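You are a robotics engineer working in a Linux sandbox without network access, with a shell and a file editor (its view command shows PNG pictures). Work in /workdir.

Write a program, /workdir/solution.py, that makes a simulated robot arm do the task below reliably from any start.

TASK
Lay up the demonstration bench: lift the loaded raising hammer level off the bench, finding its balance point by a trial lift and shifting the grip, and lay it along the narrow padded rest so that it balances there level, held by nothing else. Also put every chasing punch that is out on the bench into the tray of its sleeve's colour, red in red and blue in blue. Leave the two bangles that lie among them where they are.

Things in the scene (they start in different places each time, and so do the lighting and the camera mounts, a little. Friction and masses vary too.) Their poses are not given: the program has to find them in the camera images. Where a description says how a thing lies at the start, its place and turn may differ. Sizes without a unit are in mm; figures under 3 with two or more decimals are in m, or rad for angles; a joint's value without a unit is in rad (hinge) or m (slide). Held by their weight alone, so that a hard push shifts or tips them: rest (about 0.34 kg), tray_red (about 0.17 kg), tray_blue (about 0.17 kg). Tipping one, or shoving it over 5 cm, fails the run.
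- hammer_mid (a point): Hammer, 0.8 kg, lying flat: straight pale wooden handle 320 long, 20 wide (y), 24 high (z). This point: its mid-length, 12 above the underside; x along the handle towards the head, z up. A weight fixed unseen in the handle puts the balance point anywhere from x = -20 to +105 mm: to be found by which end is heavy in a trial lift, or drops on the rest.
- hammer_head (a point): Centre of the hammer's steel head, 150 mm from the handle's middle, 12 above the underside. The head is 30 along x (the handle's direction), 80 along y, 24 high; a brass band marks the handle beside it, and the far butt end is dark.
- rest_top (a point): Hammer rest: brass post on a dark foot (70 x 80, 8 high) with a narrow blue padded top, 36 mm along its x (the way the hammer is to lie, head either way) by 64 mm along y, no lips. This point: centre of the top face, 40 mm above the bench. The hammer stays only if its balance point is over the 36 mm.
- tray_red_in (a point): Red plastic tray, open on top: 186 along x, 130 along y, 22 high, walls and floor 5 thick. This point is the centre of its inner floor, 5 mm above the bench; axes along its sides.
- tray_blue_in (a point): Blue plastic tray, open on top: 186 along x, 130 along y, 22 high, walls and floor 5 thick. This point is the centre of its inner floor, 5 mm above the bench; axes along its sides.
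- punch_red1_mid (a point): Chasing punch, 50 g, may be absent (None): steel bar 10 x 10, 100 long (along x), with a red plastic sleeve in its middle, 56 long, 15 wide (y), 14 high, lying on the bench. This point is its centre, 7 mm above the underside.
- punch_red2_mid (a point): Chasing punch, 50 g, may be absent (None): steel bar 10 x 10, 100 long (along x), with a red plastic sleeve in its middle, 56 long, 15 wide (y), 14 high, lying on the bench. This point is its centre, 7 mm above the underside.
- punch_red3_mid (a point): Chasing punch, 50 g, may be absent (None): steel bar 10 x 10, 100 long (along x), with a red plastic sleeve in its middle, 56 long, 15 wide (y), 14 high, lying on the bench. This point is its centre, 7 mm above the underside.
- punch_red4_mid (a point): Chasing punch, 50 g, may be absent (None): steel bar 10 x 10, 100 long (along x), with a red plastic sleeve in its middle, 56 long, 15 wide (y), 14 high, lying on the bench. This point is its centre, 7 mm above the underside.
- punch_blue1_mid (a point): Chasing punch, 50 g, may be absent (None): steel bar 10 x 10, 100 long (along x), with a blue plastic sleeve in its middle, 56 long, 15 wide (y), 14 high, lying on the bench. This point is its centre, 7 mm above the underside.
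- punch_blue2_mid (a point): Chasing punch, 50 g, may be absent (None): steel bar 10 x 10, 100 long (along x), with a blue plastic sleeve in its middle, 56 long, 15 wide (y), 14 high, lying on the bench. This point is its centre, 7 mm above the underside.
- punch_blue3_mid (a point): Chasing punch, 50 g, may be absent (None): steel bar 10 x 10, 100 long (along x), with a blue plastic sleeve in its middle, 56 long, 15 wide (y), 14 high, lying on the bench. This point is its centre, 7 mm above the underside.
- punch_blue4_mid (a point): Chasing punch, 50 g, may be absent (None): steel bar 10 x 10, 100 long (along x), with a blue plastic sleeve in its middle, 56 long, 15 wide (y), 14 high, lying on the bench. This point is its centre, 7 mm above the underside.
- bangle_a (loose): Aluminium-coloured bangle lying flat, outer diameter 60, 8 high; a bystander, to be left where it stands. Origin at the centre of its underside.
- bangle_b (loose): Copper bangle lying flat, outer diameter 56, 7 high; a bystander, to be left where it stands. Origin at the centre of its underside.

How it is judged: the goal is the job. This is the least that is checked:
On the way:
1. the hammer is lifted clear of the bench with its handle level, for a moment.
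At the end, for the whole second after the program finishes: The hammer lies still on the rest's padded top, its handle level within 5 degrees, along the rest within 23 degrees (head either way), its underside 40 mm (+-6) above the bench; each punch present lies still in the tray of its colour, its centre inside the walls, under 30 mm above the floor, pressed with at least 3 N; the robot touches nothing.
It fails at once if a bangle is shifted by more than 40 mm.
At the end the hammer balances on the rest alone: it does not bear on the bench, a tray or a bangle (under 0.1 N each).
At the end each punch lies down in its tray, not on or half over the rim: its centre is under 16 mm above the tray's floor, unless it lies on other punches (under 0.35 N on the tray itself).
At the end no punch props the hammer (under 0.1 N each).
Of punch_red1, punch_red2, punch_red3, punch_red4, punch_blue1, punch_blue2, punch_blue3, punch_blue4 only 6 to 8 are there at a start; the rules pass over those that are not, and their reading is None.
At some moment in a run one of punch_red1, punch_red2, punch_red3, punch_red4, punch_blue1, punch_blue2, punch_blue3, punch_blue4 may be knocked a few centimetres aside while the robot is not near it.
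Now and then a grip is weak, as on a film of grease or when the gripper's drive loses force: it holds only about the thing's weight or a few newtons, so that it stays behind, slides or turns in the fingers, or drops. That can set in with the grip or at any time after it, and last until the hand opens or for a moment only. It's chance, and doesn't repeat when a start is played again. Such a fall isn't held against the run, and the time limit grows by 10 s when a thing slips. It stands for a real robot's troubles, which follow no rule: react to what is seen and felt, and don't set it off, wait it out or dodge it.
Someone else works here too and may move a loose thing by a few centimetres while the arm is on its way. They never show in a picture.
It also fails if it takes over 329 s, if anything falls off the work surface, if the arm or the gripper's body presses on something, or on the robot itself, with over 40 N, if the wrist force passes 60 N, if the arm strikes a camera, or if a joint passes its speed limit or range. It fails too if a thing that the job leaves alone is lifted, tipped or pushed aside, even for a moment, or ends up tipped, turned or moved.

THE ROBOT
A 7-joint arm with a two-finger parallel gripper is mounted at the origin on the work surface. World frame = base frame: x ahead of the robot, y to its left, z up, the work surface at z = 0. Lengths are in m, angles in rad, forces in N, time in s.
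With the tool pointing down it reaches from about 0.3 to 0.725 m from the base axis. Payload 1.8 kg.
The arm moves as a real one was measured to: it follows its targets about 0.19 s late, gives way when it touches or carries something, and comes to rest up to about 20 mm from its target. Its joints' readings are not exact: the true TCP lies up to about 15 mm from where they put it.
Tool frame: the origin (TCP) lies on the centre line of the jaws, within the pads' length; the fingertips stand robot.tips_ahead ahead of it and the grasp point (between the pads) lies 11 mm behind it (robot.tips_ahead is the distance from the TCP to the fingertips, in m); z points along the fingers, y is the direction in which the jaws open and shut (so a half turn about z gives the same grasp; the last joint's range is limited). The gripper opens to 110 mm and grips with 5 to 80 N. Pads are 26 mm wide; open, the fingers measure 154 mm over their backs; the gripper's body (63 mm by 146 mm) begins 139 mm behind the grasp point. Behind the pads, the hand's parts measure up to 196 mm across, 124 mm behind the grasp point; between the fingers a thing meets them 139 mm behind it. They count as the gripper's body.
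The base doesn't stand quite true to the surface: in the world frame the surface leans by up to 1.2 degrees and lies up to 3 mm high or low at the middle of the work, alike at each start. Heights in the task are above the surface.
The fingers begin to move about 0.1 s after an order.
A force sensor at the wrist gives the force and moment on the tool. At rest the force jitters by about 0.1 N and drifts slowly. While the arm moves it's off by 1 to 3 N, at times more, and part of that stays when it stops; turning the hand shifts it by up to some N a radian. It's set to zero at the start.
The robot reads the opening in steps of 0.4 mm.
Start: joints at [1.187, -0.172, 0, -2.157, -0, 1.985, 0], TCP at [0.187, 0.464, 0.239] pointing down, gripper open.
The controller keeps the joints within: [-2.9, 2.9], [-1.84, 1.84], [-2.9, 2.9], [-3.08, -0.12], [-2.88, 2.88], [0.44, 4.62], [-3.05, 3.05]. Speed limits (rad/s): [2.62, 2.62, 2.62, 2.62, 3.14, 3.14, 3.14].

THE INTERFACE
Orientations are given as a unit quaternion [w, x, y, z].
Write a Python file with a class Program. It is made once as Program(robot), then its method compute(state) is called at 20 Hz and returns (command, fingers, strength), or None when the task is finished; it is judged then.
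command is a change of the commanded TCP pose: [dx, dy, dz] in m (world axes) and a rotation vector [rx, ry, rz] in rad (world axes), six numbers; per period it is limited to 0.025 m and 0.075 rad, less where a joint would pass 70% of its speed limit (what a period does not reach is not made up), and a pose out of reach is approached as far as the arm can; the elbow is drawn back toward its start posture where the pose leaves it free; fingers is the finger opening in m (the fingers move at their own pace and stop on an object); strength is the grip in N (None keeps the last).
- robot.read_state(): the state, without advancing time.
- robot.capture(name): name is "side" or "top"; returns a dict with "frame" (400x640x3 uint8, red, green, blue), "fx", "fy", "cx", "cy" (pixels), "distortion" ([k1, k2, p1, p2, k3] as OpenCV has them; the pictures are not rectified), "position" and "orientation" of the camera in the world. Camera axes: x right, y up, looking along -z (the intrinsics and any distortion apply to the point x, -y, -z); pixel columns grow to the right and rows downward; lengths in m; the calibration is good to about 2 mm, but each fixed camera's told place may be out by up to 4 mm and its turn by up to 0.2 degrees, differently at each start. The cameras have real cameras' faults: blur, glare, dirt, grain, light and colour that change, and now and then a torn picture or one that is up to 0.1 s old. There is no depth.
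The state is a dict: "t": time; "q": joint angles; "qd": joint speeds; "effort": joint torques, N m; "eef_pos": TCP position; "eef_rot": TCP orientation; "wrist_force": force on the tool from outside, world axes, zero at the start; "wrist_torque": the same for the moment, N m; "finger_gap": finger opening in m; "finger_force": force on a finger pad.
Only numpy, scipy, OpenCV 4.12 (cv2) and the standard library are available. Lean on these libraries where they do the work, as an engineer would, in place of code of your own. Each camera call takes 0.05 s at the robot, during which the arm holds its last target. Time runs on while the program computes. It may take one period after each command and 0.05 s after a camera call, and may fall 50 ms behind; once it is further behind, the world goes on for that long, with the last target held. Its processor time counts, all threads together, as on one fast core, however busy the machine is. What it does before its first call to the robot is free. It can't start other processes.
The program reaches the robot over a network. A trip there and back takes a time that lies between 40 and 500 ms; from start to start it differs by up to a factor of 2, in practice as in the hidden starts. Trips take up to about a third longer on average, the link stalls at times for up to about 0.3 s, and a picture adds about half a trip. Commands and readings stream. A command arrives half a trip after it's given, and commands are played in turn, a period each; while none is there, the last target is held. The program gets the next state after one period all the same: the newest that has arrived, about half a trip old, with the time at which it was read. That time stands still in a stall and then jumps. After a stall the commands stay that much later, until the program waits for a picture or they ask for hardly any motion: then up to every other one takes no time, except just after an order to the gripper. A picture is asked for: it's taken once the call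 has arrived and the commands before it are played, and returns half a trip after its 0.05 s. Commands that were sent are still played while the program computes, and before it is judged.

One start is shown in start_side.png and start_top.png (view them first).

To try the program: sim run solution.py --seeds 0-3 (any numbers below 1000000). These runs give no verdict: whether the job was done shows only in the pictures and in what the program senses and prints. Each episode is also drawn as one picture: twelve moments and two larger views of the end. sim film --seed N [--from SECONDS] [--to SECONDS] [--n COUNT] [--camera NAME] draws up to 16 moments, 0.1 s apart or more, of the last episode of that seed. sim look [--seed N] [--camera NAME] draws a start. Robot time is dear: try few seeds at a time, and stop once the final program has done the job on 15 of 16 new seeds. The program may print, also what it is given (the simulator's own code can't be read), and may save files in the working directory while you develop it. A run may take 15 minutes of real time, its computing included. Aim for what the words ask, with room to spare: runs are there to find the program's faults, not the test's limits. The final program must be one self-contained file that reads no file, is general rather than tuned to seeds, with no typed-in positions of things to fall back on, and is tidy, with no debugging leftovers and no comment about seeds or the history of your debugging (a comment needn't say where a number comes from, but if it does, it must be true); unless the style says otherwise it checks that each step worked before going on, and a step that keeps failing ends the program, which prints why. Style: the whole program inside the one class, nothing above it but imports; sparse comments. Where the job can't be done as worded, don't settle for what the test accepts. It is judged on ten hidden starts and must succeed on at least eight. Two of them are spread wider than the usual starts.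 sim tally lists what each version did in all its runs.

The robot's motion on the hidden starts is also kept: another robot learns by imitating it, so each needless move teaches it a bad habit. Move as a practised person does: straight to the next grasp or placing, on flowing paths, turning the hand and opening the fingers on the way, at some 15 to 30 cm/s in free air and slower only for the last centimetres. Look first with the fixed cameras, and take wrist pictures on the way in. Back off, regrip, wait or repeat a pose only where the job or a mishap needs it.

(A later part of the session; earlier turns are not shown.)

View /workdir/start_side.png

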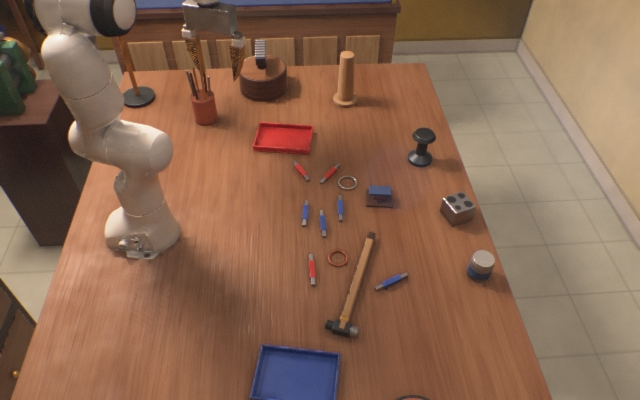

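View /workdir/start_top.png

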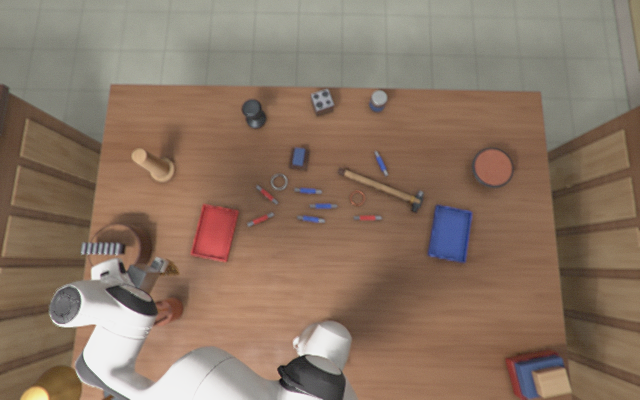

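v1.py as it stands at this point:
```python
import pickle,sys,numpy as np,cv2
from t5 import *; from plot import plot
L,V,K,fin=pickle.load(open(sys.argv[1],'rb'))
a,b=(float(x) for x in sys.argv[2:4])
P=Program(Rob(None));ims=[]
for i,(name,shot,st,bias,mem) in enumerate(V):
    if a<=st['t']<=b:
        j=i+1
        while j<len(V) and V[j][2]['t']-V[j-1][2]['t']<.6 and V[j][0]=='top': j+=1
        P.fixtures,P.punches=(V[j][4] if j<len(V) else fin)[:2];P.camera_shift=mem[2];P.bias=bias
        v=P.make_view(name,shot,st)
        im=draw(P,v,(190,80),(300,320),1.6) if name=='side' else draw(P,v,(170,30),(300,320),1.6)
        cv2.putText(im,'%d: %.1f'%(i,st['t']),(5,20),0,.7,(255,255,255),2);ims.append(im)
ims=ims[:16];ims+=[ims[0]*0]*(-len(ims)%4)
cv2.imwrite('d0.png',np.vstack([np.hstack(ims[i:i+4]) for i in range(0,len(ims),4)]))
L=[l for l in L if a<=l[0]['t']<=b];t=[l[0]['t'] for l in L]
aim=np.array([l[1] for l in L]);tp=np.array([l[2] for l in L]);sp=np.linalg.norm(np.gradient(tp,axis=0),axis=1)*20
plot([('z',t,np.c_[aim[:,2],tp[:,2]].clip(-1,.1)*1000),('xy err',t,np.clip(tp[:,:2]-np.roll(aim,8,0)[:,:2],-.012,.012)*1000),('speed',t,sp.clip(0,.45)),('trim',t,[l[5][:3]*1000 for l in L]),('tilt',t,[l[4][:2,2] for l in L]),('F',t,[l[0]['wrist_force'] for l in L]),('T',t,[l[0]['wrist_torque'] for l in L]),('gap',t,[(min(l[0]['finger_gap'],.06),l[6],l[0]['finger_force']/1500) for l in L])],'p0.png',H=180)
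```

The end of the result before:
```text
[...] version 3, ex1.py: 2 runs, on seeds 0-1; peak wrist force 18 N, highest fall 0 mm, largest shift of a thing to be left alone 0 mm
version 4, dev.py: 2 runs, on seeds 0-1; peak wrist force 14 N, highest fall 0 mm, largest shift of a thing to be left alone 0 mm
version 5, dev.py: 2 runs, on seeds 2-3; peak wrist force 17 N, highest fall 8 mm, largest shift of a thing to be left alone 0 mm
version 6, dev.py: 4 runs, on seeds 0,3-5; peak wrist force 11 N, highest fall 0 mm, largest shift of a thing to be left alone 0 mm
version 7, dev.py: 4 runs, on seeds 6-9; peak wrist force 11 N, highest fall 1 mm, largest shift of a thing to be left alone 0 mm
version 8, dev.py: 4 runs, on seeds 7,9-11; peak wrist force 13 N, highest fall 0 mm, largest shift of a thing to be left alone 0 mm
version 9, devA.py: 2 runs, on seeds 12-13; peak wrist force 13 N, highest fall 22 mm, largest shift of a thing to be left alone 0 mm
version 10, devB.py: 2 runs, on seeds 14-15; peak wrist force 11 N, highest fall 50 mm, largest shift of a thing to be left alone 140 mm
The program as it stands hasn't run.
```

```bash
cd /workdir; sed -n 776,862p solution.py; echo ......; sed -n 1100,1216p solution.py; cat t5.py ends.py
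```

View /workdir/pics/film_36_13.png

View /workdir/pics/film_36_12.png

```text

    def update_punches(self, views):
        """Matches the punches seen with those remembered; what is out of sight is taken to be where it was."""
        self.looks += 1
        unseen, fresh = list(self.punches), []
        for punch in self.spot_punches(views):
            if not self.twin(punch, 0.003) and self.refine(punch, views, 0.005, 0.1).fit * punch.score ** 0.3 < 1.2:
                continue
            old = self.twin(punch, 0.005)
            if old in unseen:
                unseen.remove(old)
                old.sightings, old.seen = old.sightings + punch.sightings, self.looks
            elif old is None:
                fresh.append(punch)
        evidence = {p: self.evident(p, views) for p in unseen}
        for punch in fresh:
            punch.seen = self.looks
            suspects = [p for p, shows in evidence.items() if p.colour == punch.colour and np.linalg.norm(p.xy - punch.xy) < 0.15
                        and (shows is False or self.overlaps(p, [punch]) or shows is None and not p.home and p.colour not in self.lost)]
            if suspects:
                old = min(suspects, key=lambda p: np.linalg.norm(p.xy - punch.xy) + 0.1 * (evidence[p] is None) + p.home)
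                self.note(f"a {old.colour} punch has moved by {1000 * np.linalg.norm(old.xy - punch.xy):.0f} mm")
                vars(old).update(vars(punch), tries=old.tries, sightings=punch.sightings + (evidence.pop(old) is False))
                continue
            if punch.colour in self.lost:
                self.lost.remove(punch.colour)
                punch.sightings += 1
            self.punches.append(punch)
        for punch in [p for p, shows in evidence.items() if shows is False]:
            self.punches.remove(punch)
            if punch.home:
                moved = self.search_tray(punch.colour, views)
                self.punches.append(moved if moved and moved.home else punch)
            elif punch.sightings > 1:
                self.lost.append(punch.colour)
        for colour in list(self.lost):
            stray = self.search_tray(colour, views)
            if stray:
                self.note(f"a stray {colour} punch lies {'in' if stray.home else 'on the rim of'} its tray")
                self.lost.remove(colour)
                self.punches.append(stray)

    def spot_punches(self, views):
        """The punches that show outside their own trays, each once."""
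        found = sorted((p for view in views for p in self.find_punches(view)), key=lambda p: -p.score)
        seen = []
        for punch in found:
            if punch.score > 0.18 and not self.overlaps(punch, seen) and not self.is_clutter(punch):
                punch.sightings = sum(self.overlaps(punch, [other]) for other in found)
                punch.lift = 0.005 * any(self.inside(punch, self.fixtures[c], 0.003).any() for c in self.COLOURS)
                seen.append(punch)
        return seen

    def twin(self, punch, tolerance):
        """The remembered punch that lies as this one does, if any."""
        return next((p for p in self.punches if p.colour == punch.colour and abs(self.wrap(p.yaw - punch.yaw)) < 0.15
                     and (np.abs(self.local(p, punch.xy)) < (2 * tolerance, tolerance)).all()), None)

    def evident(self, punch, views):
        """Whether a punch still shows where it is remembered; None if it is out of sight."""
        own = self.inside(punch, self.fixtures[punch.colour], 0.016)[6]
        shifts = np.arange(-9, 10, 3) if own else (-3, 0, 3)
        scores = []
        for view in views:
            if self.visible(view, punch) > 0.97:
                score = self.tray_scorer(view, punch.colour) if own else partial(self.punch_score, view, punch.colour)
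                centre = self.as_seen(view, np.r_[punch.xy, 0][None], 1.4 * punch.lift)
                scores.append(self.scan(score, centre, shifts, shifts, np.degrees(punch.yaw) + np.array([-6, 0, 6]))[0][1])
        return bool(max(scores) > 0.09) if scores else None

    def new_steel(self, view, colour):
        """A map of what is greyer in and round a tray than when it was empty."""
        grey, tray, then = self.maps(view)["grey"], self.fixtures[colour], self.empty[1][colour]
        turn = self.turned(np.eye(2), self.wrap(tray.yaw - then.yaw)).T
        shift = (tray.xy - self.AREA[0] - turn @ (then.xy - self.AREA[0])) / self.CELL
        before = cv2.warpAffine(self.empty[0][view.name], np.c_[turn, shift], grey.shape[::-1], borderMode=cv2.BORDER_REPLICATE)
        return (grey - before) * (1 - self.maps(view)["hidden"])

    def tray_scorer(self, view, colour):
        """Scores poses of a punch in its own tray, where only its steel ends stand out."""
        chart = self.new_steel(view, colour)

        def score(poses):
            ends = np.minimum(*[self.probe(chart, poses, (35 * side, 44 * side), (-1.5, 1.5)) for side in (-1, 1)])
            return ends - np.max([self.probe(chart, poses, [x], [0]) for x in (-16, 0, 16)], 0)

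        return score
......
    def refine(self, thing, views, span, swing):
        step, thing.fit = self.fit_edges(views, self.shapes[thing.kind], *self.frame(thing), np.eye(6)[[0, 1, 5]],
                                         (span, span, swing))
        thing.xy, thing.yaw = thing.xy + step[:2], thing.yaw + step[2]
        return thing

    # ---------------------------------------------------------------- finding things

    def find_tray(self, view, colour):
        chart = np.minimum(self.maps(view)[colour], 0.8)
        xs, ys = np.linspace(-80, 80, 7), np.linspace(-55, 55, 5)

        def score(poses):
            inner = [self.probe(chart, poses, xs, (-57, 57)), self.probe(chart, poses, (-85, 85), ys)]
            outer = [self.probe(chart, poses, xs, (-77, 77)), self.probe(chart, poses, (-105, 105), ys)]
            return (sum(inner) - sum(outer)) / 2

        shifts = np.arange(-24, 25, 6)
        centres = self.peaks(view, chart, 0.05, 3)
        return [self.thing("tray", pose, colour=colour, score=s) for pose, s in self.scan(score, centres, shifts, shifts, np.arange(0, 180, 6))]

    def find_rest(self, view):
        maps = self.maps(view)

        def score(poses):
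            xs, ys = (-12, 0, 12), (-25, -12, 0, 12, 25)
            top = np.min([self.probe(maps["blue"], poses, [x], ys) for x in xs], 0)
            round_it = [self.probe(maps["blue"], poses, *patch)
                        for patch in (([-29], ys), ([29], ys), (xs, [-43]), (xs, [43]))]
            return top - (np.max(round_it, 0) + np.mean(round_it, 0)) / 2

        found = []
        for pose, s in self.scan(score, self.peaks(view, maps["blue"], 0.012, 16), (-4, 0, 4), (-6, 0, 6), np.arange(0, 180, 10)):
            pose = self.as_seen(view, pose[None], -0.028)[0]
            foot = np.median([self.probe(maps["light"], pose[None], [x], [y])[0] for x in (-28, 28) for y in (-30, 0, 30)])
            found.append(self.thing("rest", pose, score=s * np.clip(-3 * foot, 0.1, 1)))
        return sorted(found, key=lambda t: -t.score)

    def hammer_score(self, views, poses, lift=0.0, pitch=0.0):
        """High where a pale handle runs from a dark butt into a steel head; hidden parts count for nothing."""
        heading = np.c_[np.cos(poses[:, 2]), np.sin(poses[:, 2]), np.zeros(len(poses))]

        def patch(view, name, x, xs, ys):
            at = self.as_seen(view, poses + x / 1000 * np.cos(pitch) * heading, lift + 0.013 - x / 1000 * np.sin(pitch))
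            return self.probe(self.maps(view)[name], at, xs, ys)

        total = 0
        for view in views:
            for x in (-90, 0, 90):
                middle, left, right = (patch(view, "pale", x, (-30, 0, 30), ys) for ys in ((-4, 4), [-25], [25]))
                total += np.minimum(middle - np.maximum(left, right), 0.3) / 3
            for inner, outer in ((-127, -143), (152, 168)):
                step = patch(view, "pale", inner, (-3, 3), (-3, 3)) - patch(view, "pale", outer, (-3, 3), (-3, 3))
                total += 0.2 * np.clip(step, 0, 0.7)
            total += 0.15 * np.minimum(*[patch(view, "steel", 150, (-7, 7), (18 * y, 30 * y)) for y in (-1, 1)])
        return total / len(views)

    def find_hammer(self, view):
        """Likely poses of a hammer lying flat, from blobs of steel that may be its head."""
        heads = self.peaks(view, self.maps(view)["steel"], 0.012, 16)
        found = self.scan(partial(self.hammer_score, [view]), heads, [-150], np.arange(-28, 29, 8), np.arange(0, 360, 3))
        return [pose for pose, _ in found if np.linalg.norm(pose[:2]) < 0.8][:2]

    def find_bangle(self, view, colour):
        """Places where a thin ring stands out all the way round: aluminium is bluer than the bench, copper redder."""
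        maps = self.maps(view)
        tint, light = (maps[name] - cv2.blur(maps[name], (11, 11)) for name in (colour, "light"))
        chart = np.minimum(tint + 0.5 * np.abs(light), 0.4)
        radius = {"blue": 0.027, "red": 0.025}[colour]
        rings = np.zeros_like(chart)
        for angle in np.linspace(0, 2 * np.pi, 16, endpoint=False):
            inner, on, outer = (np.roll(chart, np.round(self.turned([r / self.CELL, 0], angle)).astype(int), (1, 0))
                                for r in (radius - 0.012, radius, radius + 0.012))
            rings += np.clip(on - np.maximum(inner, outer), -0.1, 0.2) / 16
        rings *= 1 - maps["hidden"]
        found = []
        for xy in self.peaks(view, rings, 0.002, 3):
            score = self.probe(rings, np.r_[xy, 0][None], [0], [0])[0]
            found.append(self.thing("bangle", np.r_[xy - (view.eye[:2] - xy) * 0.005 / view.eye[2], 0], colour=colour, score=score))
        return found

    def steel_score(self, view, poses):
        """High where both ends of a punch at that pose are greyer than what lies round them."""
        grey, ends = self.maps(view)["grey"], []
        for side in (-1, 1):
            xs = (35 * side, 44 * side)
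            beside = [self.probe(grey, poses, *patch) for patch in ((xs, [-16]), (xs, [16]), ([62 * side], [0]))]
            ends.append(self.probe(grey, poses, xs, (-1.5, 1.5)) - np.median(beside, 0))
        return 0.75 * np.minimum(*ends) + 0.25 * np.maximum(*ends)

    def punch_score(self, view, colour, poses):
        """High where a sleeve of this colour lies between two steel ends."""
        chart, sleeve = self.maps(view)[colour], []
        for xs in ((-22, -15), (-5, 5), (15, 22)):
            beside = np.maximum(*[self.probe(chart, poses, xs, [y]) for y in (-18, 18)])
            sleeve.append(self.probe(chart, poses, xs, (-3, 3)) - beside)
        return np.sqrt(np.maximum(np.min(sleeve, 0), 0) * np.maximum(self.steel_score(view, poses), 0))

    def find_punches(self, view):
        maps, found = self.maps(view), []
        for colour in self.COLOURS:
            chart = cv2.morphologyEx(maps[colour], cv2.MORPH_TOPHAT, np.ones((13, 13)))
            centres = self.peaks(view, chart, 0.007, 30, 0.03)
            if colour in self.fixtures:
                centres = [xy for xy in centres if (np.abs(self.local(self.fixtures[colour], xy)) > (0.098, 0.07)).any()]
            score = partial(self.punch_score, view, colour)
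            for pose, value in self.scan(score, centres[:16], np.arange(-40, 41, 10), [0], np.arange(0, 180, 10)):
                if value > 0.08:
                    pose, value = self.scan(score, [pose], np.arange(-12, 13, 3), np.arange(-4, 5, 2),
                                            np.degrees(pose[2]) + np.arange(-12, 13, 4))[0]
                if value > 0.15:
                    found.append(self.thing("punch", pose, colour=colour, score=value))
        kept = []
        for punch in sorted(found, key=lambda p: -p.score):
            if not self.overlaps(punch, kept) and self.visible(view, punch) > 0.9:
                kept.append(punch)
        return kept
import pickle,glob,cv2,numpy as np,time,sys
from solution import Program
class Rob:
    tips_ahead=.008
    def __init__(s,d): s.d=d;s.k={'top':0,'side':0}
    def capture(s,n): s.k[n]+=1;return s.d[n][(s.k[n]-1)%4]
    def read_state(s): return s.d['st']
def draw(P,v,o=(0,0),sz=(640,400),k=2):
    im=cv2.resize(v.rgb[o[1]:o[1]+sz[1],o[0]:o[0]+sz[0],::-1],None,fx=k,fy=k,interpolation=cv2.INTER_CUBIC)
    for t in [*P.fixtures.values(),*P.punches]:
        org,ax=P.frame(t)
        for part in P.shapes[t.kind]:
            uv=P.project(v,org+part.points@ax.T)
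            cv2.polylines(im,[cv2.convexHull((((uv-o+.5)*k-.5)*16).astype(np.int32))],True,(0,255,255) if t.colour=='red' else (0,255,0),1,cv2.LINE_AA,4)
    return im
if __name__=='__main__':
  ims=[]
  for i,f in enumerate(sorted(glob.glob('cap/*.pkl'))):
    d=pickle.load(open(f,'rb'));P=Program(Rob(d));P.start_servo(d["st"]);t0=time.time();P.first_look();t1=time.time()
    h=P.fixtures['hammer'];print('   ',len(P.fixtures),len(P.punches),'H %.2f %.2f'%(h.score,h.fit),'room',[round(P.plan_grip(p).room*1000) for p in P.punches+[h]])
    t2=time.time();v=P.look('side');t3=time.time();P.look('side','top');print('    t %.2f %.2f %.2f'%(t1-t0,t3-t2,time.time()-t3),len(P.punches))
    ims.append(draw(P,v[0],(230,100),(270,300),1.6))
  cv2.imwrite('d0.png',np.vstack([np.hstack(ims[i:i+4]) for i in range(0,16,4)]))
import sys,cv2,numpy as np
ims=[]
for f in sys.argv[1:]:
    im=cv2.imread(f);im=im[675:];im=np.hstack([im[40:330,90:510],im[70:450,760:1160][:, :][45:335]*0+cv2.resize(im[70:450,760:1160],(400,290))]) if 0 else np.hstack([cv2.resize(im[40:330,100:500],(524,380)),im[70:450,770:1170]])
    cv2.putText(im,f.split('_')[-1][:-4],(5,25),0,.8,(255,255,255),2);ims.append(im)
ims+=[ims[0]*0]*(len(ims)%2)
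cv2.imwrite('e.png',np.vstack([np.hstack(ims[i:i+2]) for i in range(0,len(ims),2)]))
```

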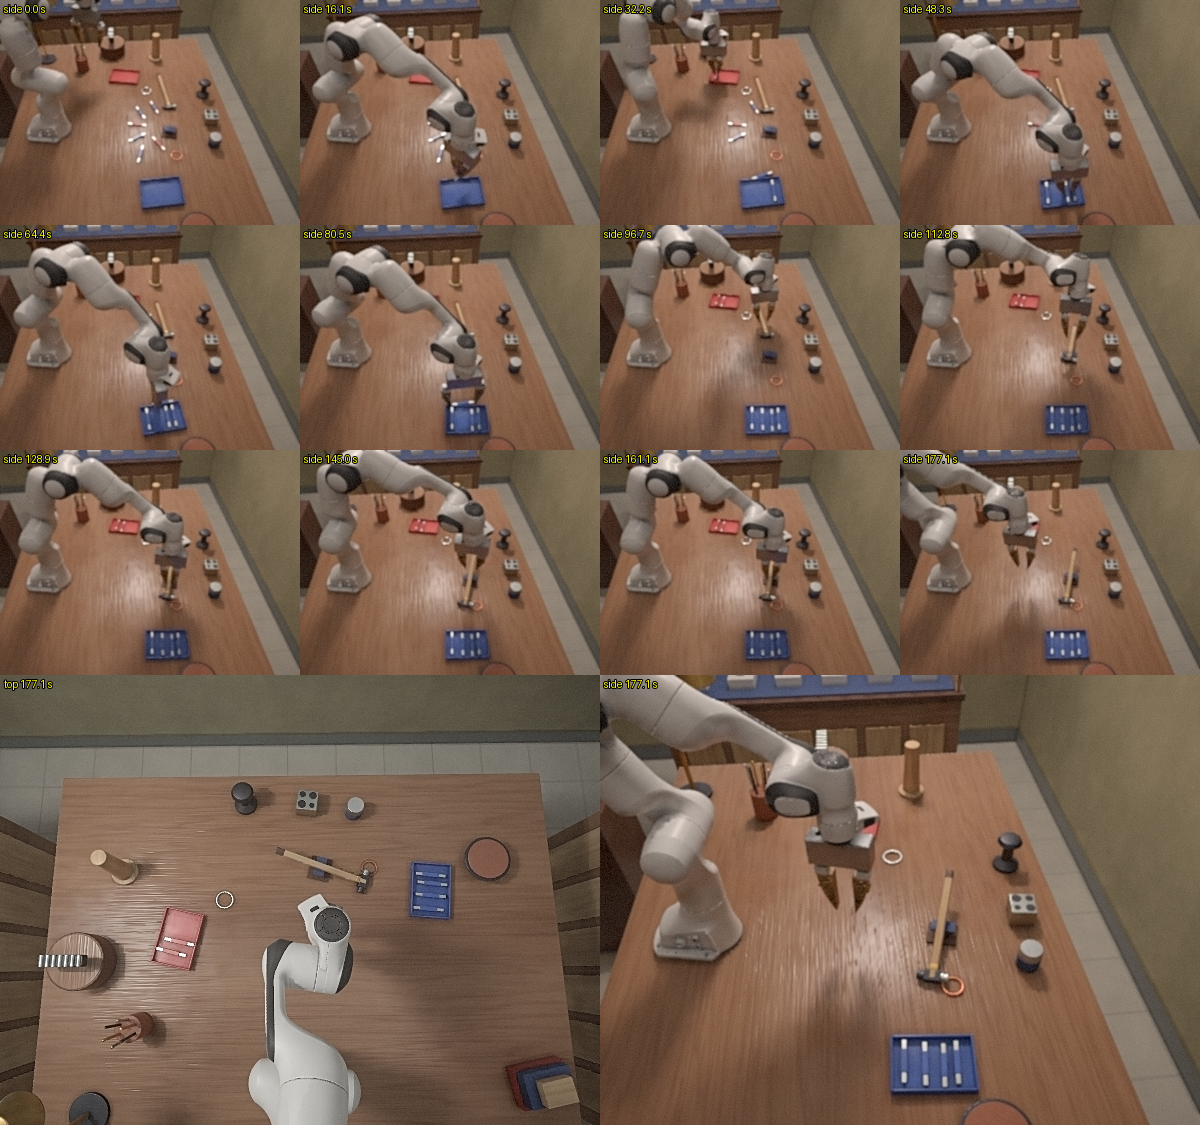

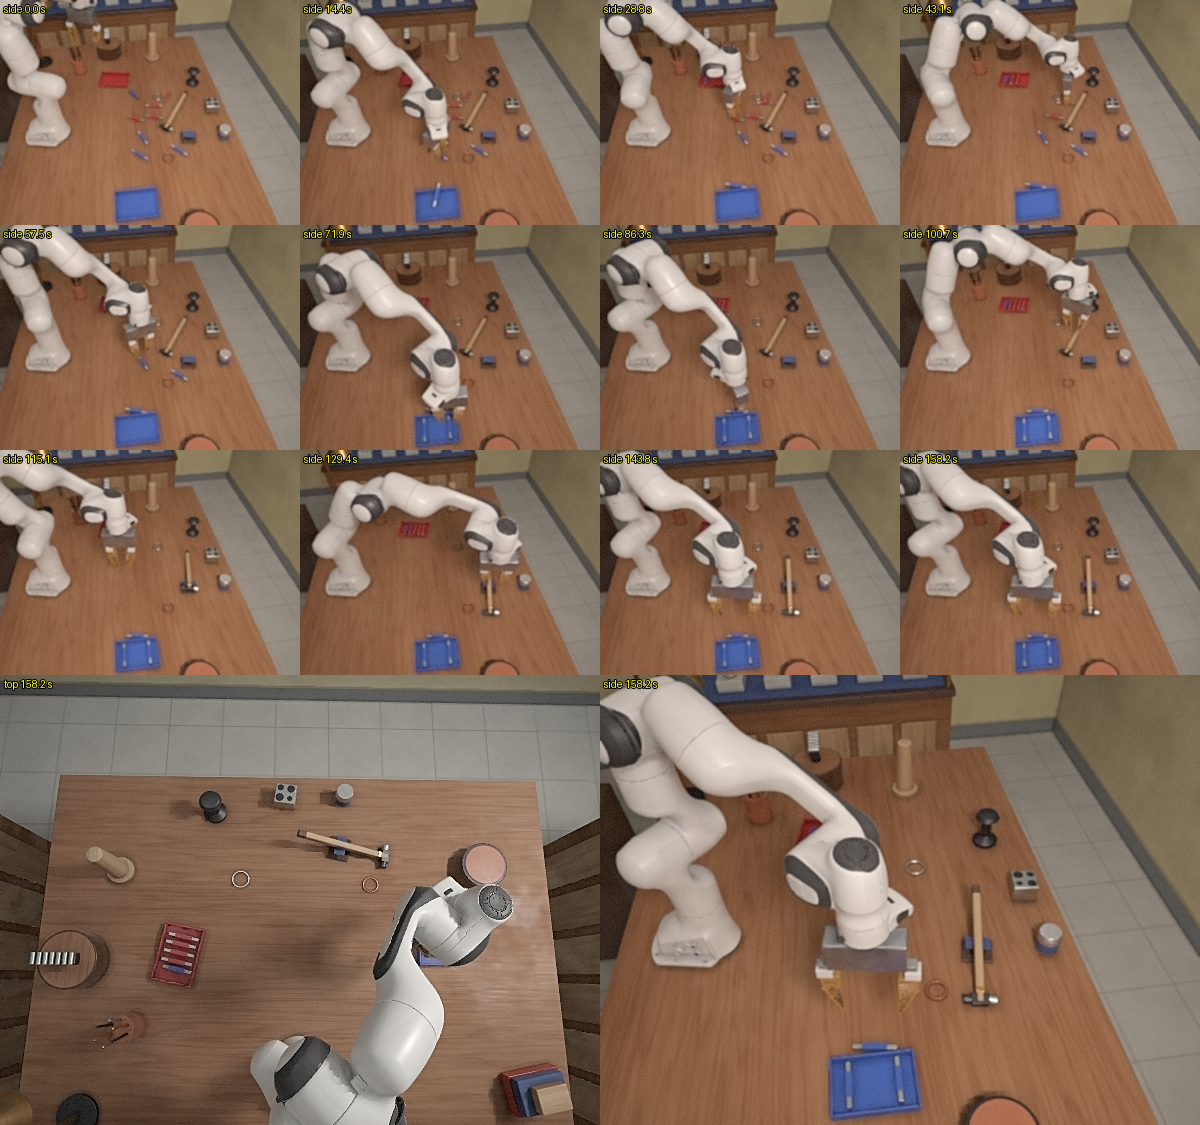

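```bash
cd /workdir; f=$(grep -l "r220090428" /tmp/bash_jobs.*/*/stdout | head -3); echo $f; for g in $f; do grep -q "INJECT" $g && cat $g | cut -c1-150; done | head -170
```

```bash
cd /workdir; ls /tmp/bash_jobs.*/ | wc -l; ls -lt | head -20; cat > lp.py <<'E'
import pickle,solution
class U(pickle.Unpickler):
    def find_class(s,m,n):
        if n.endswith('Thing'): return solution.Program.Thing
        return super().find_class(m,n)
def load(f): return U(open(f,'rb')).load()
E
sed -i "s/^L,V,K,fin=pickle.load(open(sys.argv\[1\],'rb'))/from lp import load;L,V,K,fin=load(sys.argv[1])/" v1.py
python3 - <<'E'
from lp import load
import numpy as np
for f in ('r220090428','r220100172'):
    L,V,K,fin=load('log/%s.pkl'%f)
    print(f)
    last=None
    for i,(n,shot,st,b,m) in enumerate(V):
        h=m[0].get('hammer');r=m[0].get('rest')
        s=' '.join('%s%s(%d,%d,%d)t%d'%(p.colour[0],'H' if p.home else '',*(p.xy*1000),np.degrees(p.yaw)%180,p.tries) for p in m[1])
        if h: s+=' | H(%d,%d,%d) l%.3f p%.2f s%.2f f%.2f R(%d,%d,%d)'%(*(h.xy*1000),np.degrees(h.yaw),h.lift,h.pitch,h.score,h.fit,*(r.xy*1000),np.degrees(r.yaw))
        if s!=last: print(i,n,'%.1f'%st['t'],s)
        last=s
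E
```

```text
1
total 38124
-rw-r--r-- 1 agent agent    2760 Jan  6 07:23 oB
drwxr-xr-x 2 agent agent    4096 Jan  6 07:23 pics
drwxr-xr-x 2 agent agent    4096 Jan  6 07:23 log
-rw-r--r-- 1 agent agent    5691 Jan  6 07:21 oA
-rw-r--r-- 1 agent agent   69668 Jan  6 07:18 devB.py
-rw-r--r-- 1 agent agent   69804 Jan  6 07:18 devA.py
-rw-r--r-- 1 agent agent     785 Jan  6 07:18 injB.py
-rw-r--r-- 1 agent agent     921 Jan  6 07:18 injA.py
-rw-r--r-- 1 agent agent   67791 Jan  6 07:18 solution.py
-rw-r--r-- 1 agent agent   68790 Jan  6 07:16 dev.py
-rw-r--r-- 1 agent agent    1092 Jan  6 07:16 tail.py
-rw-r--r-- 1 agent agent 1501462 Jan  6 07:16 o.png
-rw-r--r-- 1 agent agent     438 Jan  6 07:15 t9.py
-rw-r--r-- 1 agent agent  632845 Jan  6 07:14 p0.png
-rw-r--r-- 1 agent agent 5319569 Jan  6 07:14 d0.png
-rw-r--r-- 1 agent agent 3996781 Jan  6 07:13 d1.png
-rw-r--r-- 1 agent agent 2122318 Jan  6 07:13 e.png
-rw-r--r-- 1 agent agent    1387 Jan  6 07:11 t5.py
-rw-r--r-- 1 agent agent     423 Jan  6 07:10 v3.py
r220090428
0 side 0.1 
2 side 3.2 b(445,-101,111)t0 b(418,-203,138)t0 b(615,-204,132)t0 b(428,235,124)t1 r(421,35,150)t0 r(525,34,160)t0 r(535,125,169)t0 r(628,189,62)t0 | H(658,69,237) l0.000 p0.00 s0.62 f1.84 R(678,-134,79)
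3 side 5.3 b(445,-101,111)t0 b(418,-203,138)t0 b(615,-204,132)t0 b(425,236,124)t1 r(421,35,150)t0 r(525,34,160)t0 r(535,125,169)t0 r(628,189,62)t0 | H(658,69,237) l0.000 p0.00 s0.62 f1.84 R(678,-134,79)
4 side 10.7 b(445,-101,111)t0 b(418,-203,138)t0 b(615,-204,132)t0 r(421,35,150)t0 r(525,34,160)t0 r(535,125,169)t0 r(628,189,62)t0 | H(658,69,237) l0.000 p0.00 s0.62 f1.84 R(678,-134,79)
6 side 14.0 b(445,-101,111)t0 b(418,-203,138)t1 b(615,-204,132)t0 r(421,35,150)t0 r(525,34,160)t0 r(535,125,169)t0 r(628,189,62)t0 | H(658,69,237) l0.000 p0.00 s0.61 f1.83 R(678,-134,79)
7 side 17.9 b(445,-101,111)t0 b(615,-204,132)t0 r(421,35,150)t0 r(525,34,160)t0 r(535,125,169)t0 r(628,189,62)t0 r(382,-414,73)t0 | H(658,69,237) l0.000 p0.00 s0.61 f1.83 R(678,-134,79)
9 side 21.4 b(445,-101,111)t0 b(615,-204,132)t0 r(421,35,150)t0 r(525,34,160)t0 r(604,137,167)t0 r(628,189,62)t0 r(382,-414,73)t1 | H(658,69,237) l0.000 p0.00 s0.62 f1.81 R(678,-134,79)
10 side 26.1 b(445,-101,111)t0 b(615,-204,132)t0 r(421,35,150)t0 r(525,34,160)t0 r(604,137,167)t0 r(628,189,62)t0 rH(263,401,78)t0 | H(658,69,237) l0.000 p0.00 s0.62 f1.81 R(678,-134,79)
11 side 29.5 b(445,-101,111)t0 b(615,-204,132)t0 r(421,35,150)t1 r(525,34,160)t0 r(604,137,167)t0 r(628,189,62)t0 rH(263,401,78)t0 b(381,-368,164)t0 | H(658,69,237) l0.000 p0.00 s0.62 f1.81 R(678,-134,79)
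12 side 33.5 b(445,-101,111)t0 b(615,-204,132)t0 r(525,34,160)t0 r(604,137,167)t0 r(628,189,62)t0 rH(263,401,78)t0 rH(299,394,78)t0 | H(658,69,237) l0.000 p0.00 s0.62 f1.81 R(678,-134,79)
13 side 36.9 b(445,-101,111)t0 b(615,-204,132)t0 r(525,34,160)t0 r(604,137,167)t0 r(628,189,62)t1 rH(263,401,78)t0 rH(299,394,78)t0 b(379,-367,164)t0 | H(658,69,237) l0.000 p0.00 s0.62 f1.81 R(678,-134,79)
14 side 40.3 b(445,-101,111)t0 b(615,-204,132)t0 r(525,34,160)t0 r(604,137,167)t0 rH(299,394,78)t0 rH(263,401,78)t0 b(381,-368,164)t0 rH(334,386,78)t0 | H(658,69,237) l0.000 p0.00 s0.62 f1.81 R(678,-134,79)
15 side 43.6 b(445,-101,111)t0 b(615,-204,132)t0 r(525,34,160)t0 r(604,137,167)t1 rH(299,394,78)t0 rH(334,386,78)t0 rH(263,401,78)t0 b(381,-368,164)t0 | H(658,69,237) l0.000 p0.00 s0.62 f1.81 R(678,-134,79)
16 side 47.3 b(445,-101,111)t0 b(615,-204,132)t0 r(525,34,160)t0 rH(299,394,78)t0 rH(334,386,78)t0 rH(263,401,78)t0 b(381,-368,164)t0 rH(369,379,78)t0 | H(658,69,237) l0.000 p0.00 s0.62 f1.81 R(678,-134,79)
17 side 50.7 b(445,-101,111)t0 b(615,-204,132)t0 r(525,34,160)t1 rH(299,394,78)t0 rH(334,386,78)t0 rH(369,379,78)t0 rH(263,401,78)t0 b(379,-367,164)t0 | H(658,69,237) l0.000 p0.00 s0.62 f1.81 R(678,-134,79)
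18 side 54.5 b(445,-101,111)t0 b(615,-204,132)t0 rH(299,394,78)t0 rH(334,386,78)t0 rH(369,379,78)t0 rH(263,401,78)t0 b(381,-368,164)t0 rH(316,390,78)t0 | H(658,69,237) l0.000 p0.00 s0.62 f1.81 R(678,-134,79)
19 side 58.3 b(445,-101,111)t1 b(615,-204,132)t0 rH(299,394,78)t0 rH(334,386,78)t0 rH(369,379,78)t0 rH(263,401,78)t0 rH(316,390,78)t0 b(379,-367,164)t0 | H(658,69,237) l0.000 p0.00 s0.62 f1.81 R(678,-134,79)
20 side 61.9 b(615,-204,132)t0 rH(299,394,78)t0 rH(334,386,78)t0 rH(369,379,78)t0 rH(263,401,78)t0 rH(316,390,78)t0 b(381,-368,164)t0 bH(325,-449,89)t0 | H(658,69,237) l0.000 p0.00 s0.62 f1.81 R(678,-134,79)
21 side 64.7 b(615,-204,132)t0 rH(299,394,78)t0 rH(334,386,78)t0 rH(369,379,78)t0 rH(263,401,78)t0 rH(316,390,78)t0 b(381,-368,164)t1 bH(325,-449,89)t0 | H(658,69,237) l0.000 p0.00 s0.62 f1.81 R(678,-134,79)
22 side 67.3 b(615,-204,132)t1 rH(299,394,78)t0 rH(334,386,78)t0 rH(369,379,78)t0 rH(263,401,78)t0 rH(316,390,78)t0 bH(325,-449,89)t0 b(370,-387,22)t0 | H(658,69,237) l0.000 p0.00 s0.62 f1.81 R(678,-134,79)
23 side 70.9 rH(299,394,78)t0 rH(334,386,78)t0 rH(369,379,78)t0 rH(263,401,78)t0 rH(316,390,78)t0 bH(325,-449,89)t0 b(370,-387,22)t0 bH(433,-451,89)t0 | H(658,69,237) l0.000 p0.00 s0.62 f1.81 R(678,-134,79)
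24 side 73.1 rH(299,394,78)t0 rH(334,386,78)t0 rH(369,379,78)t0 rH(263,401,78)t0 rH(316,390,78)t0 bH(325,-449,89)t0 b(370,-387,22)t1 bH(433,-451,89)t0 | H(658,69,237) l0.000 p0.00 s0.62 f1.81 R(678,-134,79)
25 side 74.9 rH(299,394,78)t0 rH(334,386,78)t0 rH(369,379,78)t0 rH(263,401,78)t0 rH(316,390,78)t0 bH(325,-449,89)t0 b(364,-381,23)t1 bH(433,-451,89)t0 | H(658,69,237) l0.000 p0.00 s0.62 f1.81 R(678,-134,79)
26 side 76.8 rH(299,394,78)t0 rH(334,386,78)t0 rH(369,379,78)t0 rH(263,401,78)t0 rH(316,390,78)t0 bH(325,-449,89)t0 b(364,-381,23)t2 bH(433,-451,89)t0 | H(658,69,237) l0.000 p0.00 s0.62 f1.81 R(678,-134,79)
28 side 78.8 rH(299,394,78)t0 rH(334,386,78)t0 rH(369,379,78)t0 rH(263,401,78)t0 rH(316,390,78)t0 bH(325,-449,89)t0 b(365,-375,18)t2 bH(433,-451,89)t0 | H(658,69,237) l0.000 p0.00 s0.62 f1.84 R(678,-134,79)
29 side 80.7 rH(299,394,78)t0 rH(334,386,78)t0 rH(369,379,78)t0 rH(263,401,78)t0 rH(316,390,78)t0 bH(325,-449,89)t0 b(365,-375,18)t3 bH(433,-451,89)t0 | H(658,69,237) l0.000 p0.00 s0.62 f1.84 R(678,-134,79)
31 side 83.0 rH(299,394,78)t0 rH(334,386,78)t0 rH(369,379,78)t0 rH(263,401,78)t0 rH(316,390,78)t0 bH(325,-449,89)t0 b(367,-375,15)t3 bH(433,-451,89)t0 | H(659,69,237) l0.000 p0.00 s0.62 f1.85 R(678,-134,79)
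32 side 84.8 rH(299,394,78)t0 rH(334,386,78)t0 rH(369,379,78)t0 rH(263,401,78)t0 rH(316,390,78)t0 bH(325,-449,89)t0 b(367,-375,15)t4 bH(433,-451,89)t0 | H(659,69,237) l0.000 p0.00 s0.62 f1.85 R(678,-134,79)
34 side 87.1 rH(299,394,78)t0 rH(334,386,78)t0 rH(369,379,78)t0 rH(263,401,78)t0 rH(316,390,78)t0 bH(325,-449,89)t0 b(366,-374,18)t4 bH(433,-451,89)t0 | H(658,70,237) l0.000 p0.00 s0.62 f1.84 R(678,-134,79)
35 side 88.9 rH(299,394,78)t0 rH(334,386,78)t0 rH(369,379,78)t0 rH(263,401,78)t0 rH(316,390,78)t0 bH(325,-449,89)t0 b(366,-374,18)t5 bH(433,-451,89)t0 | H(658,70,237) l0.000 p0.00 s0.62 f1.84 R(678,-134,79)
37 side 91.4 rH(299,394,78)t0 rH(334,386,78)t0 rH(369,379,78)t0 rH(263,401,78)t0 rH(316,390,78)t0 bH(325,-449,89)t0 b(366,-374,19)t5 bH(433,-451,89)t0 | H(659,70,237) l0.000 p0.00 s0.62 f1.86 R(678,-134,79)
40 side 101.0 rH(299,394,78)t0 rH(334,386,78)t0 rH(369,379,78)t0 rH(263,401,78)t0 rH(316,390,78)t0 bH(325,-449,89)t0 b(389,-369,170)t5 bH(433,-451,89)t0 | H(659,69,237) l0.000 p0.00 s0.62 f1.85 R(678,-134,79)
42 side 104.4 rH(299,394,78)t0 rH(334,386,78)t0 rH(369,379,78)t0 rH(263,401,78)t0 rH(316,390,78)t0 bH(325,-449,89)t0 b(389,-369,170)t5 bH(433,-451,89)t0 | H(658,72,237) l0.000 p0.00 s0.26 f1.77 R(678,-134,79)
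44 side 114.8 rH(299,394,78)t0 rH(334,386,78)t0 rH(369,379,78)t0 rH(263,401,78)t0 rH(316,390,78)t0 bH(325,-449,89)t0 b(389,-369,170)t5 bH(433,-451,89)t0 | H(696,-32,259) l0.000 p0.00 s0.26 f1.77 R(678,-134,79)
46 side 117.8 rH(299,394,78)t0 rH(334,386,78)t0 rH(369,379,78)t0 rH(263,401,78)t0 rH(316,390,78)t0 bH(325,-449,89)t0 b(389,-369,170)t5 bH(433,-451,89)t0 | H(700,-34,258) l0.022 p-0.14 s0.62 f1.89 R(678,-134,79)
49 side 126.6 rH(299,394,78)t0 rH(334,386,78)t0 rH(369,379,78)t0 rH(263,401,78)t0 rH(316,390,78)t0 bH(325,-449,89)t0 b(389,-369,170)t5 bH(433,-451,89)t0 | H(685,-88,259) l0.022 p-0.14 s0.62 f1.89 R(678,-134,79)
51 side 129.6 rH(299,394,78)t0 rH(334,386,78)t0 rH(369,379,78)t0 rH(263,401,78)t0 rH(316,390,78)t0 bH(325,-449,89)t0 b(389,-369,170)t5 bH(433,-451,89)t0 | H(677,-138,259) l0.041 p0.24 s0.60 f1.94 R(678,-134,79)
53 side 134.0 rH(299,394,78)t0 rH(334,386,78)t0 rH(369,379,78)t0 rH(263,401,78)t0 rH(316,390,78)t0 bH(325,-449,89)t0 bH(433,-451,89)t0 b(390,-371,170)t0 | H(677,-138,259) l0.041 p0.24 s0.60 f1.94 R(678,-134,79)
55 side 138.8 rH(299,394,78)t0 rH(334,386,78)t0 rH(369,379,78)t0 rH(263,401,78)t0 rH(316,390,78)t0 bH(325,-449,89)t0 bH(433,-451,89)t0 b(390,-371,170)t1 | H(676,-140,259) l0.045 p0.26 s0.60 f1.94 R(678,-134,79)
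56 side 139.9 rH(299,394,78)t0 rH(334,386,78)t0 rH(369,379,78)t0 rH(263,401,78)t0 rH(316,390,78)t0 bH(325,-449,89)t0 bH(433,-451,89)t0 b(717,42,76)t0 b(390,-371,172)t1 | H(676,-140,259) l0.045 p0.26 s0.60 f1.94 R(678,-134,79)
57 side 141.0 rH(299,394,78)t0 rH(334,386,78)t0 rH(369,379,78)t0 rH(263,401,78)t0 rH(316,390,78)t0 bH(325,-449,89)t0 bH(433,-451,89)t0 b(717,42,76)t0 b(390,-371,170)t1 | H(676,-140,259) l0.045 p0.26 s0.60 f1.94 R(678,-134,79)
66 side 147.8 rH(299,394,78)t0 rH(334,386,78)t0 rH(369,379,78)t0 rH(263,401,78)t0 rH(316,390,78)t0 bH(325,-449,89)t0 bH(433,-451,89)t0 b(717,42,76)t0 b(390,-371,172)t1 | H(676,-140,259) l0.045 p0.26 s0.60 f1.94 R(678,-134,79)
67 side 148.9 rH(299,394,78)t0 rH(334,386,78)t0 rH(369,379,78)t0 rH(263,401,78)t0 rH(316,390,78)t0 bH(325,-449,89)t0 bH(433,-451,89)t0 b(717,42,76)t0 b(390,-371,170)t1 | H(676,-140,259) l0.045 p0.26 s0.60 f1.94 R(678,-134,79)
70 side 151.5 rH(299,394,78)t0 rH(334,386,78)t0 rH(369,379,78)t0 rH(263,401,78)t0 rH(316,390,78)t0 bH(325,-449,89)t0 bH(433,-451,89)t0 b(717,42,76)t0 b(390,-371,172)t1 | H(676,-140,259) l0.045 p0.26 s0.60 f1.94 R(678,-134,79)
71 side 152.7 rH(299,394,78)t0 rH(334,386,78)t0 rH(369,379,78)t0 rH(263,401,78)t0 rH(316,390,78)t0 bH(325,-449,89)t0 bH(433,-451,89)t0 b(717,42,76)t0 b(390,-371,170)t1 | H(676,-140,259) l0.045 p0.26 s0.60 f1.94 R(678,-134,79)
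72 side 153.8 rH(299,394,78)t0 rH(334,386,78)t0 rH(369,379,78)t0 rH(263,401,78)t0 rH(316,390,78)t0 bH(325,-449,89)t0 bH(433,-451,89)t0 b(717,42,76)t0 b(390,-371,172)t1 | H(676,-140,259) l0.045 p0.26 s0.60 f1.94 R(678,-134,79)
73 side 154.9 rH(299,394,78)t0 rH(334,386,78)t0 rH(369,379,78)t0 rH(263,401,78)t0 rH(316,390,78)t0 bH(325,-449,89)t0 bH(433,-451,89)t0 b(717,42,76)t0 b(390,-371,170)t1 | H(676,-140,259) l0.045 p0.26 s0.60 f1.94 R(678,-134,79)
r220100172
0 side 0.2 
2 side 3.6 b(416,-98,25)t0 b(424,-202,71)t0 b(531,112,107)t0 b(448,77,114)t1 r(421,-10,166)t0 r(523,-149,119)t0 | H(606,250,274) l0.000 p0.00 s0.58 f1.71 R(589,-83,74)
3 side 5.8 b(416,-98,25)t0 b(424,-202,71)t0 b(531,112,107)t0 b(448,77,114)t1 r(421,-10,166)t0 r(523,-149,119)t0 | H(585,223,275) l0.000 p0.00 s0.60 f1.85 R(589,-83,74)
4 side 10.7 b(416,-98,25)t0 b(424,-202,71)t0 b(531,112,107)t0 r(421,-10,166)t0 r(523,-149,119)t0 | H(585,223,275) l0.000 p0.00 s0.60 f1.85 R(589,-83,74)
6 side 12.3 b(416,-98,25)t0 b(424,-202,71)t0 b(531,112,107)t0 r(421,-10,166)t0 r(523,-149,119)t0 b(501,-369,76)t1 | H(590,223,274) l0.000 p0.00 s0.27 f1.46 R(589,-83,74)
7 side 14.6 b(416,-98,25)t0 b(424,-202,71)t0 b(531,112,107)t0 r(421,-10,166)t0 r(523,-149,119)t0 b(501,-375,72)t1 | H(590,223,274) l0.000 p0.00 s0.27 f1.46 R(589,-83,74)
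8 side 18.9 b(416,-98,25)t0 b(424,-202,71)t0 b(531,112,107)t0 r(421,-10,166)t0 r(523,-149,119)t0 | H(590,223,274) l0.000 p0.00 s0.27 f1.46 R(589,-83,74)
10 side 21.9 b(416,-98,25)t0 b(424,-202,71)t1 b(531,112,107)t0 r(421,-10,166)t0 r(523,-149,119)t0 b(509,-347,16)t0 | H(590,222,274) l0.000 p0.00 s0.29 f1.52 R(589,-83,74)
11 top 25.6 b(416,-98,25)t0 b(531,112,107)t0 r(421,-10,166)t0 r(523,-149,119)t0 b(509,-347,16)t0 bH(554,-414,90)t0 | H(590,222,274) l0.000 p0.00 s0.29 f1.52 R(589,-83,74)
12 side 28.7 b(416,-98,25)t0 b(531,112,107)t0 r(421,-10,166)t0 r(523,-149,119)t1 b(509,-347,16)t0 bH(554,-414,90)t0 | H(590,222,274) l0.000 p0.00 s0.29 f1.52 R(589,-83,74)
13 side 33.0 b(416,-98,25)t0 b(531,112,107)t0 r(421,-14,154)t0 b(509,-347,16)t0 bH(554,-414,90)t0 rH(318,417,78)t0 | H(590,222,274) l0.000 p0.00 s0.29 f1.52 R(589,-83,74)
14 side 36.3 b(416,-98,25)t0 b(531,112,107)t1 r(421,-10,166)t0 b(509,-347,16)t0 bH(554,-414,90)t0 rH(318,417,78)t0 | H(590,222,274) l0.000 p0.00 s0.29 f1.52 R(589,-83,74)
15 top 40.9 b(416,-98,25)t0 r(421,-10,166)t0 b(509,-347,16)t0 bH(554,-414,90)t0 rH(318,417,78)t0 bH(437,-415,90)t0 | H(590,222,274) l0.000 p0.00 s0.29 f1.52 R(589,-83,74)
16 side 44.0 b(416,-98,25)t1 r(421,-10,166)t0 b(509,-347,16)t0 bH(554,-414,90)t0 rH(318,417,78)t0 bH(437,-415,90)t0 | H(590,222,274) l0.000 p0.00 s0.29 f1.52 R(589,-83,74)
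17 top 47.9 r(421,-10,166)t0 b(509,-347,16)t0 bH(554,-414,90)t0 rH(318,417,78)t0 bH(437,-415,90)t0 bH(527,-414,90)t0 | H(590,222,274) l0.000 p0.00 s0.29 f1.52 R(589,-83,74)
18 side 51.4 r(421,-10,166)t1 b(509,-347,16)t0 bH(554,-414,90)t0 rH(318,417,78)t0 bH(437,-415,90)t0 bH(527,-414,90)t0 | H(590,222,274) l0.000 p0.00 s0.29 f1.52 R(589,-83,74)
19 side 55.3 b(509,-347,16)t0 bH(554,-414,90)t0 rH(318,417,78)t0 bH(437,-415,90)t0 bH(527,-414,90)t0 rH(353,410,78)t0 | H(590,222,274) l0.000 p0.00 s0.29 f1.52 R(589,-83,74)
20 side 59.6 b(509,-347,16)t1 bH(554,-414,90)t0 rH(318,417,78)t0 bH(437,-415,90)t0 bH(527,-414,90)t0 rH(353,410,78)t0 | H(590,222,274) l0.000 p0.00 s0.29 f1.52 R(589,-83,74)
21 side 61.9 b(515,-348,11)t1 bH(554,-414,90)t0 rH(318,417,78)t0 bH(437,-415,90)t0 bH(527,-414,90)t0 rH(353,410,78)t0 | H(590,222,274) l0.000 p0.00 s0.29 f1.52 R(589,-83,74)
22 side 64.3 b(517,-343,10)t1 bH(554,-414,90)t0 rH(318,417,78)t0 bH(437,-415,90)t0 bH(527,-414,90)t0 rH(353,410,78)t0 | H(590,222,274) l0.000 p0.00 s0.29 f1.52 R(589,-83,74)
23 side 66.3 b(517,-343,10)t2 bH(554,-414,90)t0 rH(318,417,78)t0 bH(437,-415,90)t0 bH(527,-414,90)t0 rH(353,410,78)t0 | H(590,222,274) l0.000 p0.00 s0.29 f1.52 R(589,-83,74)
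25 side 69.1 b(515,-348,5)t2 bH(554,-414,90)t0 rH(318,417,78)t0 bH(437,-415,90)t0 bH(527,-414,90)t0 rH(353,410,78)t0 | H(590,225,274) l0.000 p0.00 s0.28 f1.56 R(589,-83,74)
26 side 71.0 b(515,-348,5)t3 bH(554,-414,90)t0 rH(318,417,78)t0 bH(437,-415,90)t0 bH(527,-414,90)t0 rH(353,410,78)t0 | H(590,225,274) l0.000 p0.00 s0.28 f1.56 R(589,-83,74)
28 side 73.6 b(516,-351,4)t3 bH(554,-414,90)t0 rH(318,417,78)t0 bH(437,-415,90)t0 bH(527,-414,90)t0 rH(353,410,78)t0 | H(590,223,274) l0.000 p0.00 s0.28 f1.59 R(589,-83,74)
30 side 75.7 b(516,-351,4)t3 bH(554,-414,90)t0 rH(318,417,78)t0 bH(437,-415,90)t0 bH(527,-414,90)t0 rH(353,410,78)t0 | H(590,223,274) l0.000 p0.00 s0.29 f1.56 R(589,-83,74)
31 side 77.8 b(516,-351,4)t4 bH(554,-414,90)t0 rH(318,417,78)t0 bH(437,-415,90)t0 bH(527,-414,90)t0 rH(353,410,78)t0 | H(590,223,274) l0.000 p0.00 s0.29 f1.56 R(589,-83,74)
33 side 81.4 b(516,-349,2)t4 bH(554,-414,90)t0 rH(318,417,78)t0 rH(353,410,78)t0 bH(574,-430,88)t0 bH(461,-415,84)t0 | H(590,224,274) l0.000 p0.00 s0.29 f1.59 R(589,-83,74)
34 side 86.1 bH(554,-414,90)t0 rH(318,417,78)t0 rH(353,410,78)t0 bH(574,-430,88)t0 bH(461,-415,84)t0 b(516,-309,2)t5 | H(590,224,274) l0.000 p0.00 s0.29 f1.59 R(589,-83,74)
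36 side 88.1 bH(554,-414,90)t0 rH(318,417,78)t0 rH(353,410,78)t0 bH(574,-430,88)t0 bH(461,-415,84)t0 b(517,-305,2)t5 | H(590,220,275) l0.000 p0.00 s0.28 f1.51 R(589,-83,74)
37 side 95.3 bH(554,-414,90)t0 rH(318,417,78)t0 rH(353,410,78)t0 bH(574,-430,88)t0 bH(461,-415,84)t0 bH(503,-426,84)t0 | H(590,220,275) l0.000 p0.00 s0.28 f1.51 R(589,-83,74)
39 side 98.7 bH(554,-414,90)t0 rH(318,417,78)t0 rH(353,410,78)t0 bH(574,-430,88)t0 bH(461,-415,84)t0 bH(503,-426,84)t0 | H(585,226,275) l0.000 p0.00 s0.25 f1.56 R(589,-83,74)
41 side 109.2 bH(554,-414,90)t0 rH(318,417,78)t0 rH(353,410,78)t0 bH(574,-430,88)t0 bH(461,-415,84)t0 bH(503,-426,84)t0 | H(611,0,254) l0.000 p0.00 s0.25 f1.56 R(589,-83,74)
43 side 111.9 bH(554,-414,90)t0 rH(318,417,78)t0 rH(353,410,78)t0 bH(574,-430,88)t0 bH(461,-415,84)t0 bH(503,-426,84)t0 | H(613,-1,253) l0.028 p-0.17 s0.60 f1.74 R(589,-83,74)
46 side 120.2 bH(554,-414,90)t0 rH(318,417,78)t0 rH(353,410,78)t0 bH(574,-430,88)t0 bH(461,-415,84)t0 bH(503,-426,84)t0 | H(596,-53,254) l0.028 p-0.17 s0.60 f1.74 R(589,-83,74)
48 side 122.8 bH(554,-414,90)t0 rH(318,417,78)t0 rH(353,410,78)t0 bH(574,-430,88)t0 bH(461,-415,84)t0 bH(503,-426,84)t0 | H(582,-105,253) l0.039 p0.22 s0.57 f1.64 R(589,-83,74)
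51 side 131.2 bH(554,-414,90)t0 rH(318,417,78)t0 rH(353,410,78)t0 bH(574,-430,88)t0 bH(461,-415,84)t0 bH(503,-426,84)t0 | H(595,-58,254) l0.039 p0.22 s0.57 f1.64 R(589,-83,74)
53 side 133.9 bH(554,-414,90)t0 rH(318,417,78)t0 rH(353,410,78)t0 bH(574,-430,88)t0 bH(461,-415,84)t0 bH(503,-426,84)t0 | H(583,-100,253) l0.040 p0.24 s0.58 f1.64 R(589,-83,74)
56 side 142.1 bH(554,-414,90)t0 rH(318,417,78)t0 rH(353,410,78)t0 bH(574,-430,88)t0 bH(461,-415,84)t0 bH(503,-426,84)t0 | H(596,-59,254) l0.040 p0.24 s0.58 f1.64 R(589,-83,74)
58 side 144.9 bH(554,-414,90)t0 rH(318,417,78)t0 rH(353,410,78)t0 bH(574,-430,88)t0 bH(461,-415,84)t0 bH(503,-426,84)t0 | H(589,-79,252) l0.044 p0.24 s0.60 f1.62 R(589,-83,74)
61 side 152.9 bH(554,-414,90)t0 rH(318,417,78)t0 rH(353,410,78)t0 bH(574,-430,88)t0 bH(461,-415,84)t0 bH(503,-426,84)t0 | H(596,-57,254) l0.044 p0.24 s0.60 f1.62 R(589,-83,74)
63 side 155.9 bH(554,-414,90)t0 rH(318,417,78)t0 rH(353,410,78)t0 bH(574,-430,88)t0 bH(461,-415,84)t0 bH(503,-426,84)t0 | H(592,-72,252) l0.047 p0.24 s0.59 f1.65 R(589,-83,74)
66 side 163.7 bH(554,-414,90)t0 rH(318,417,78)t0 rH(353,410,78)t0 bH(574,-430,88)t0 bH(461,-415,84)t0 bH(503,-426,84)t0 | H(594,-62,254) l0.047 p0.24 s0.59 f1.65 R(589,-83,74)
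68 side 166.5 bH(554,-414,90)t0 rH(318,417,78)t0 rH(353,410,78)t0 bH(574,-430,88)t0 bH(461,-415,84)t0 bH(503,-426,84)t0 | H(593,-67,254) l0.049 p0.25 s0.58 f1.58 R(589,-83,74)
71 side 174.2 bH(554,-414,90)t0 rH(318,417,78)t0 rH(353,410,78)t0 bH(574,-430,88)t0 bH(461,-415,84)t0 bH(503,-426,84)t0 | H(595,-61,254) l0.049 p0.25 s0.58 f1.58 R(589,-83,74)
```

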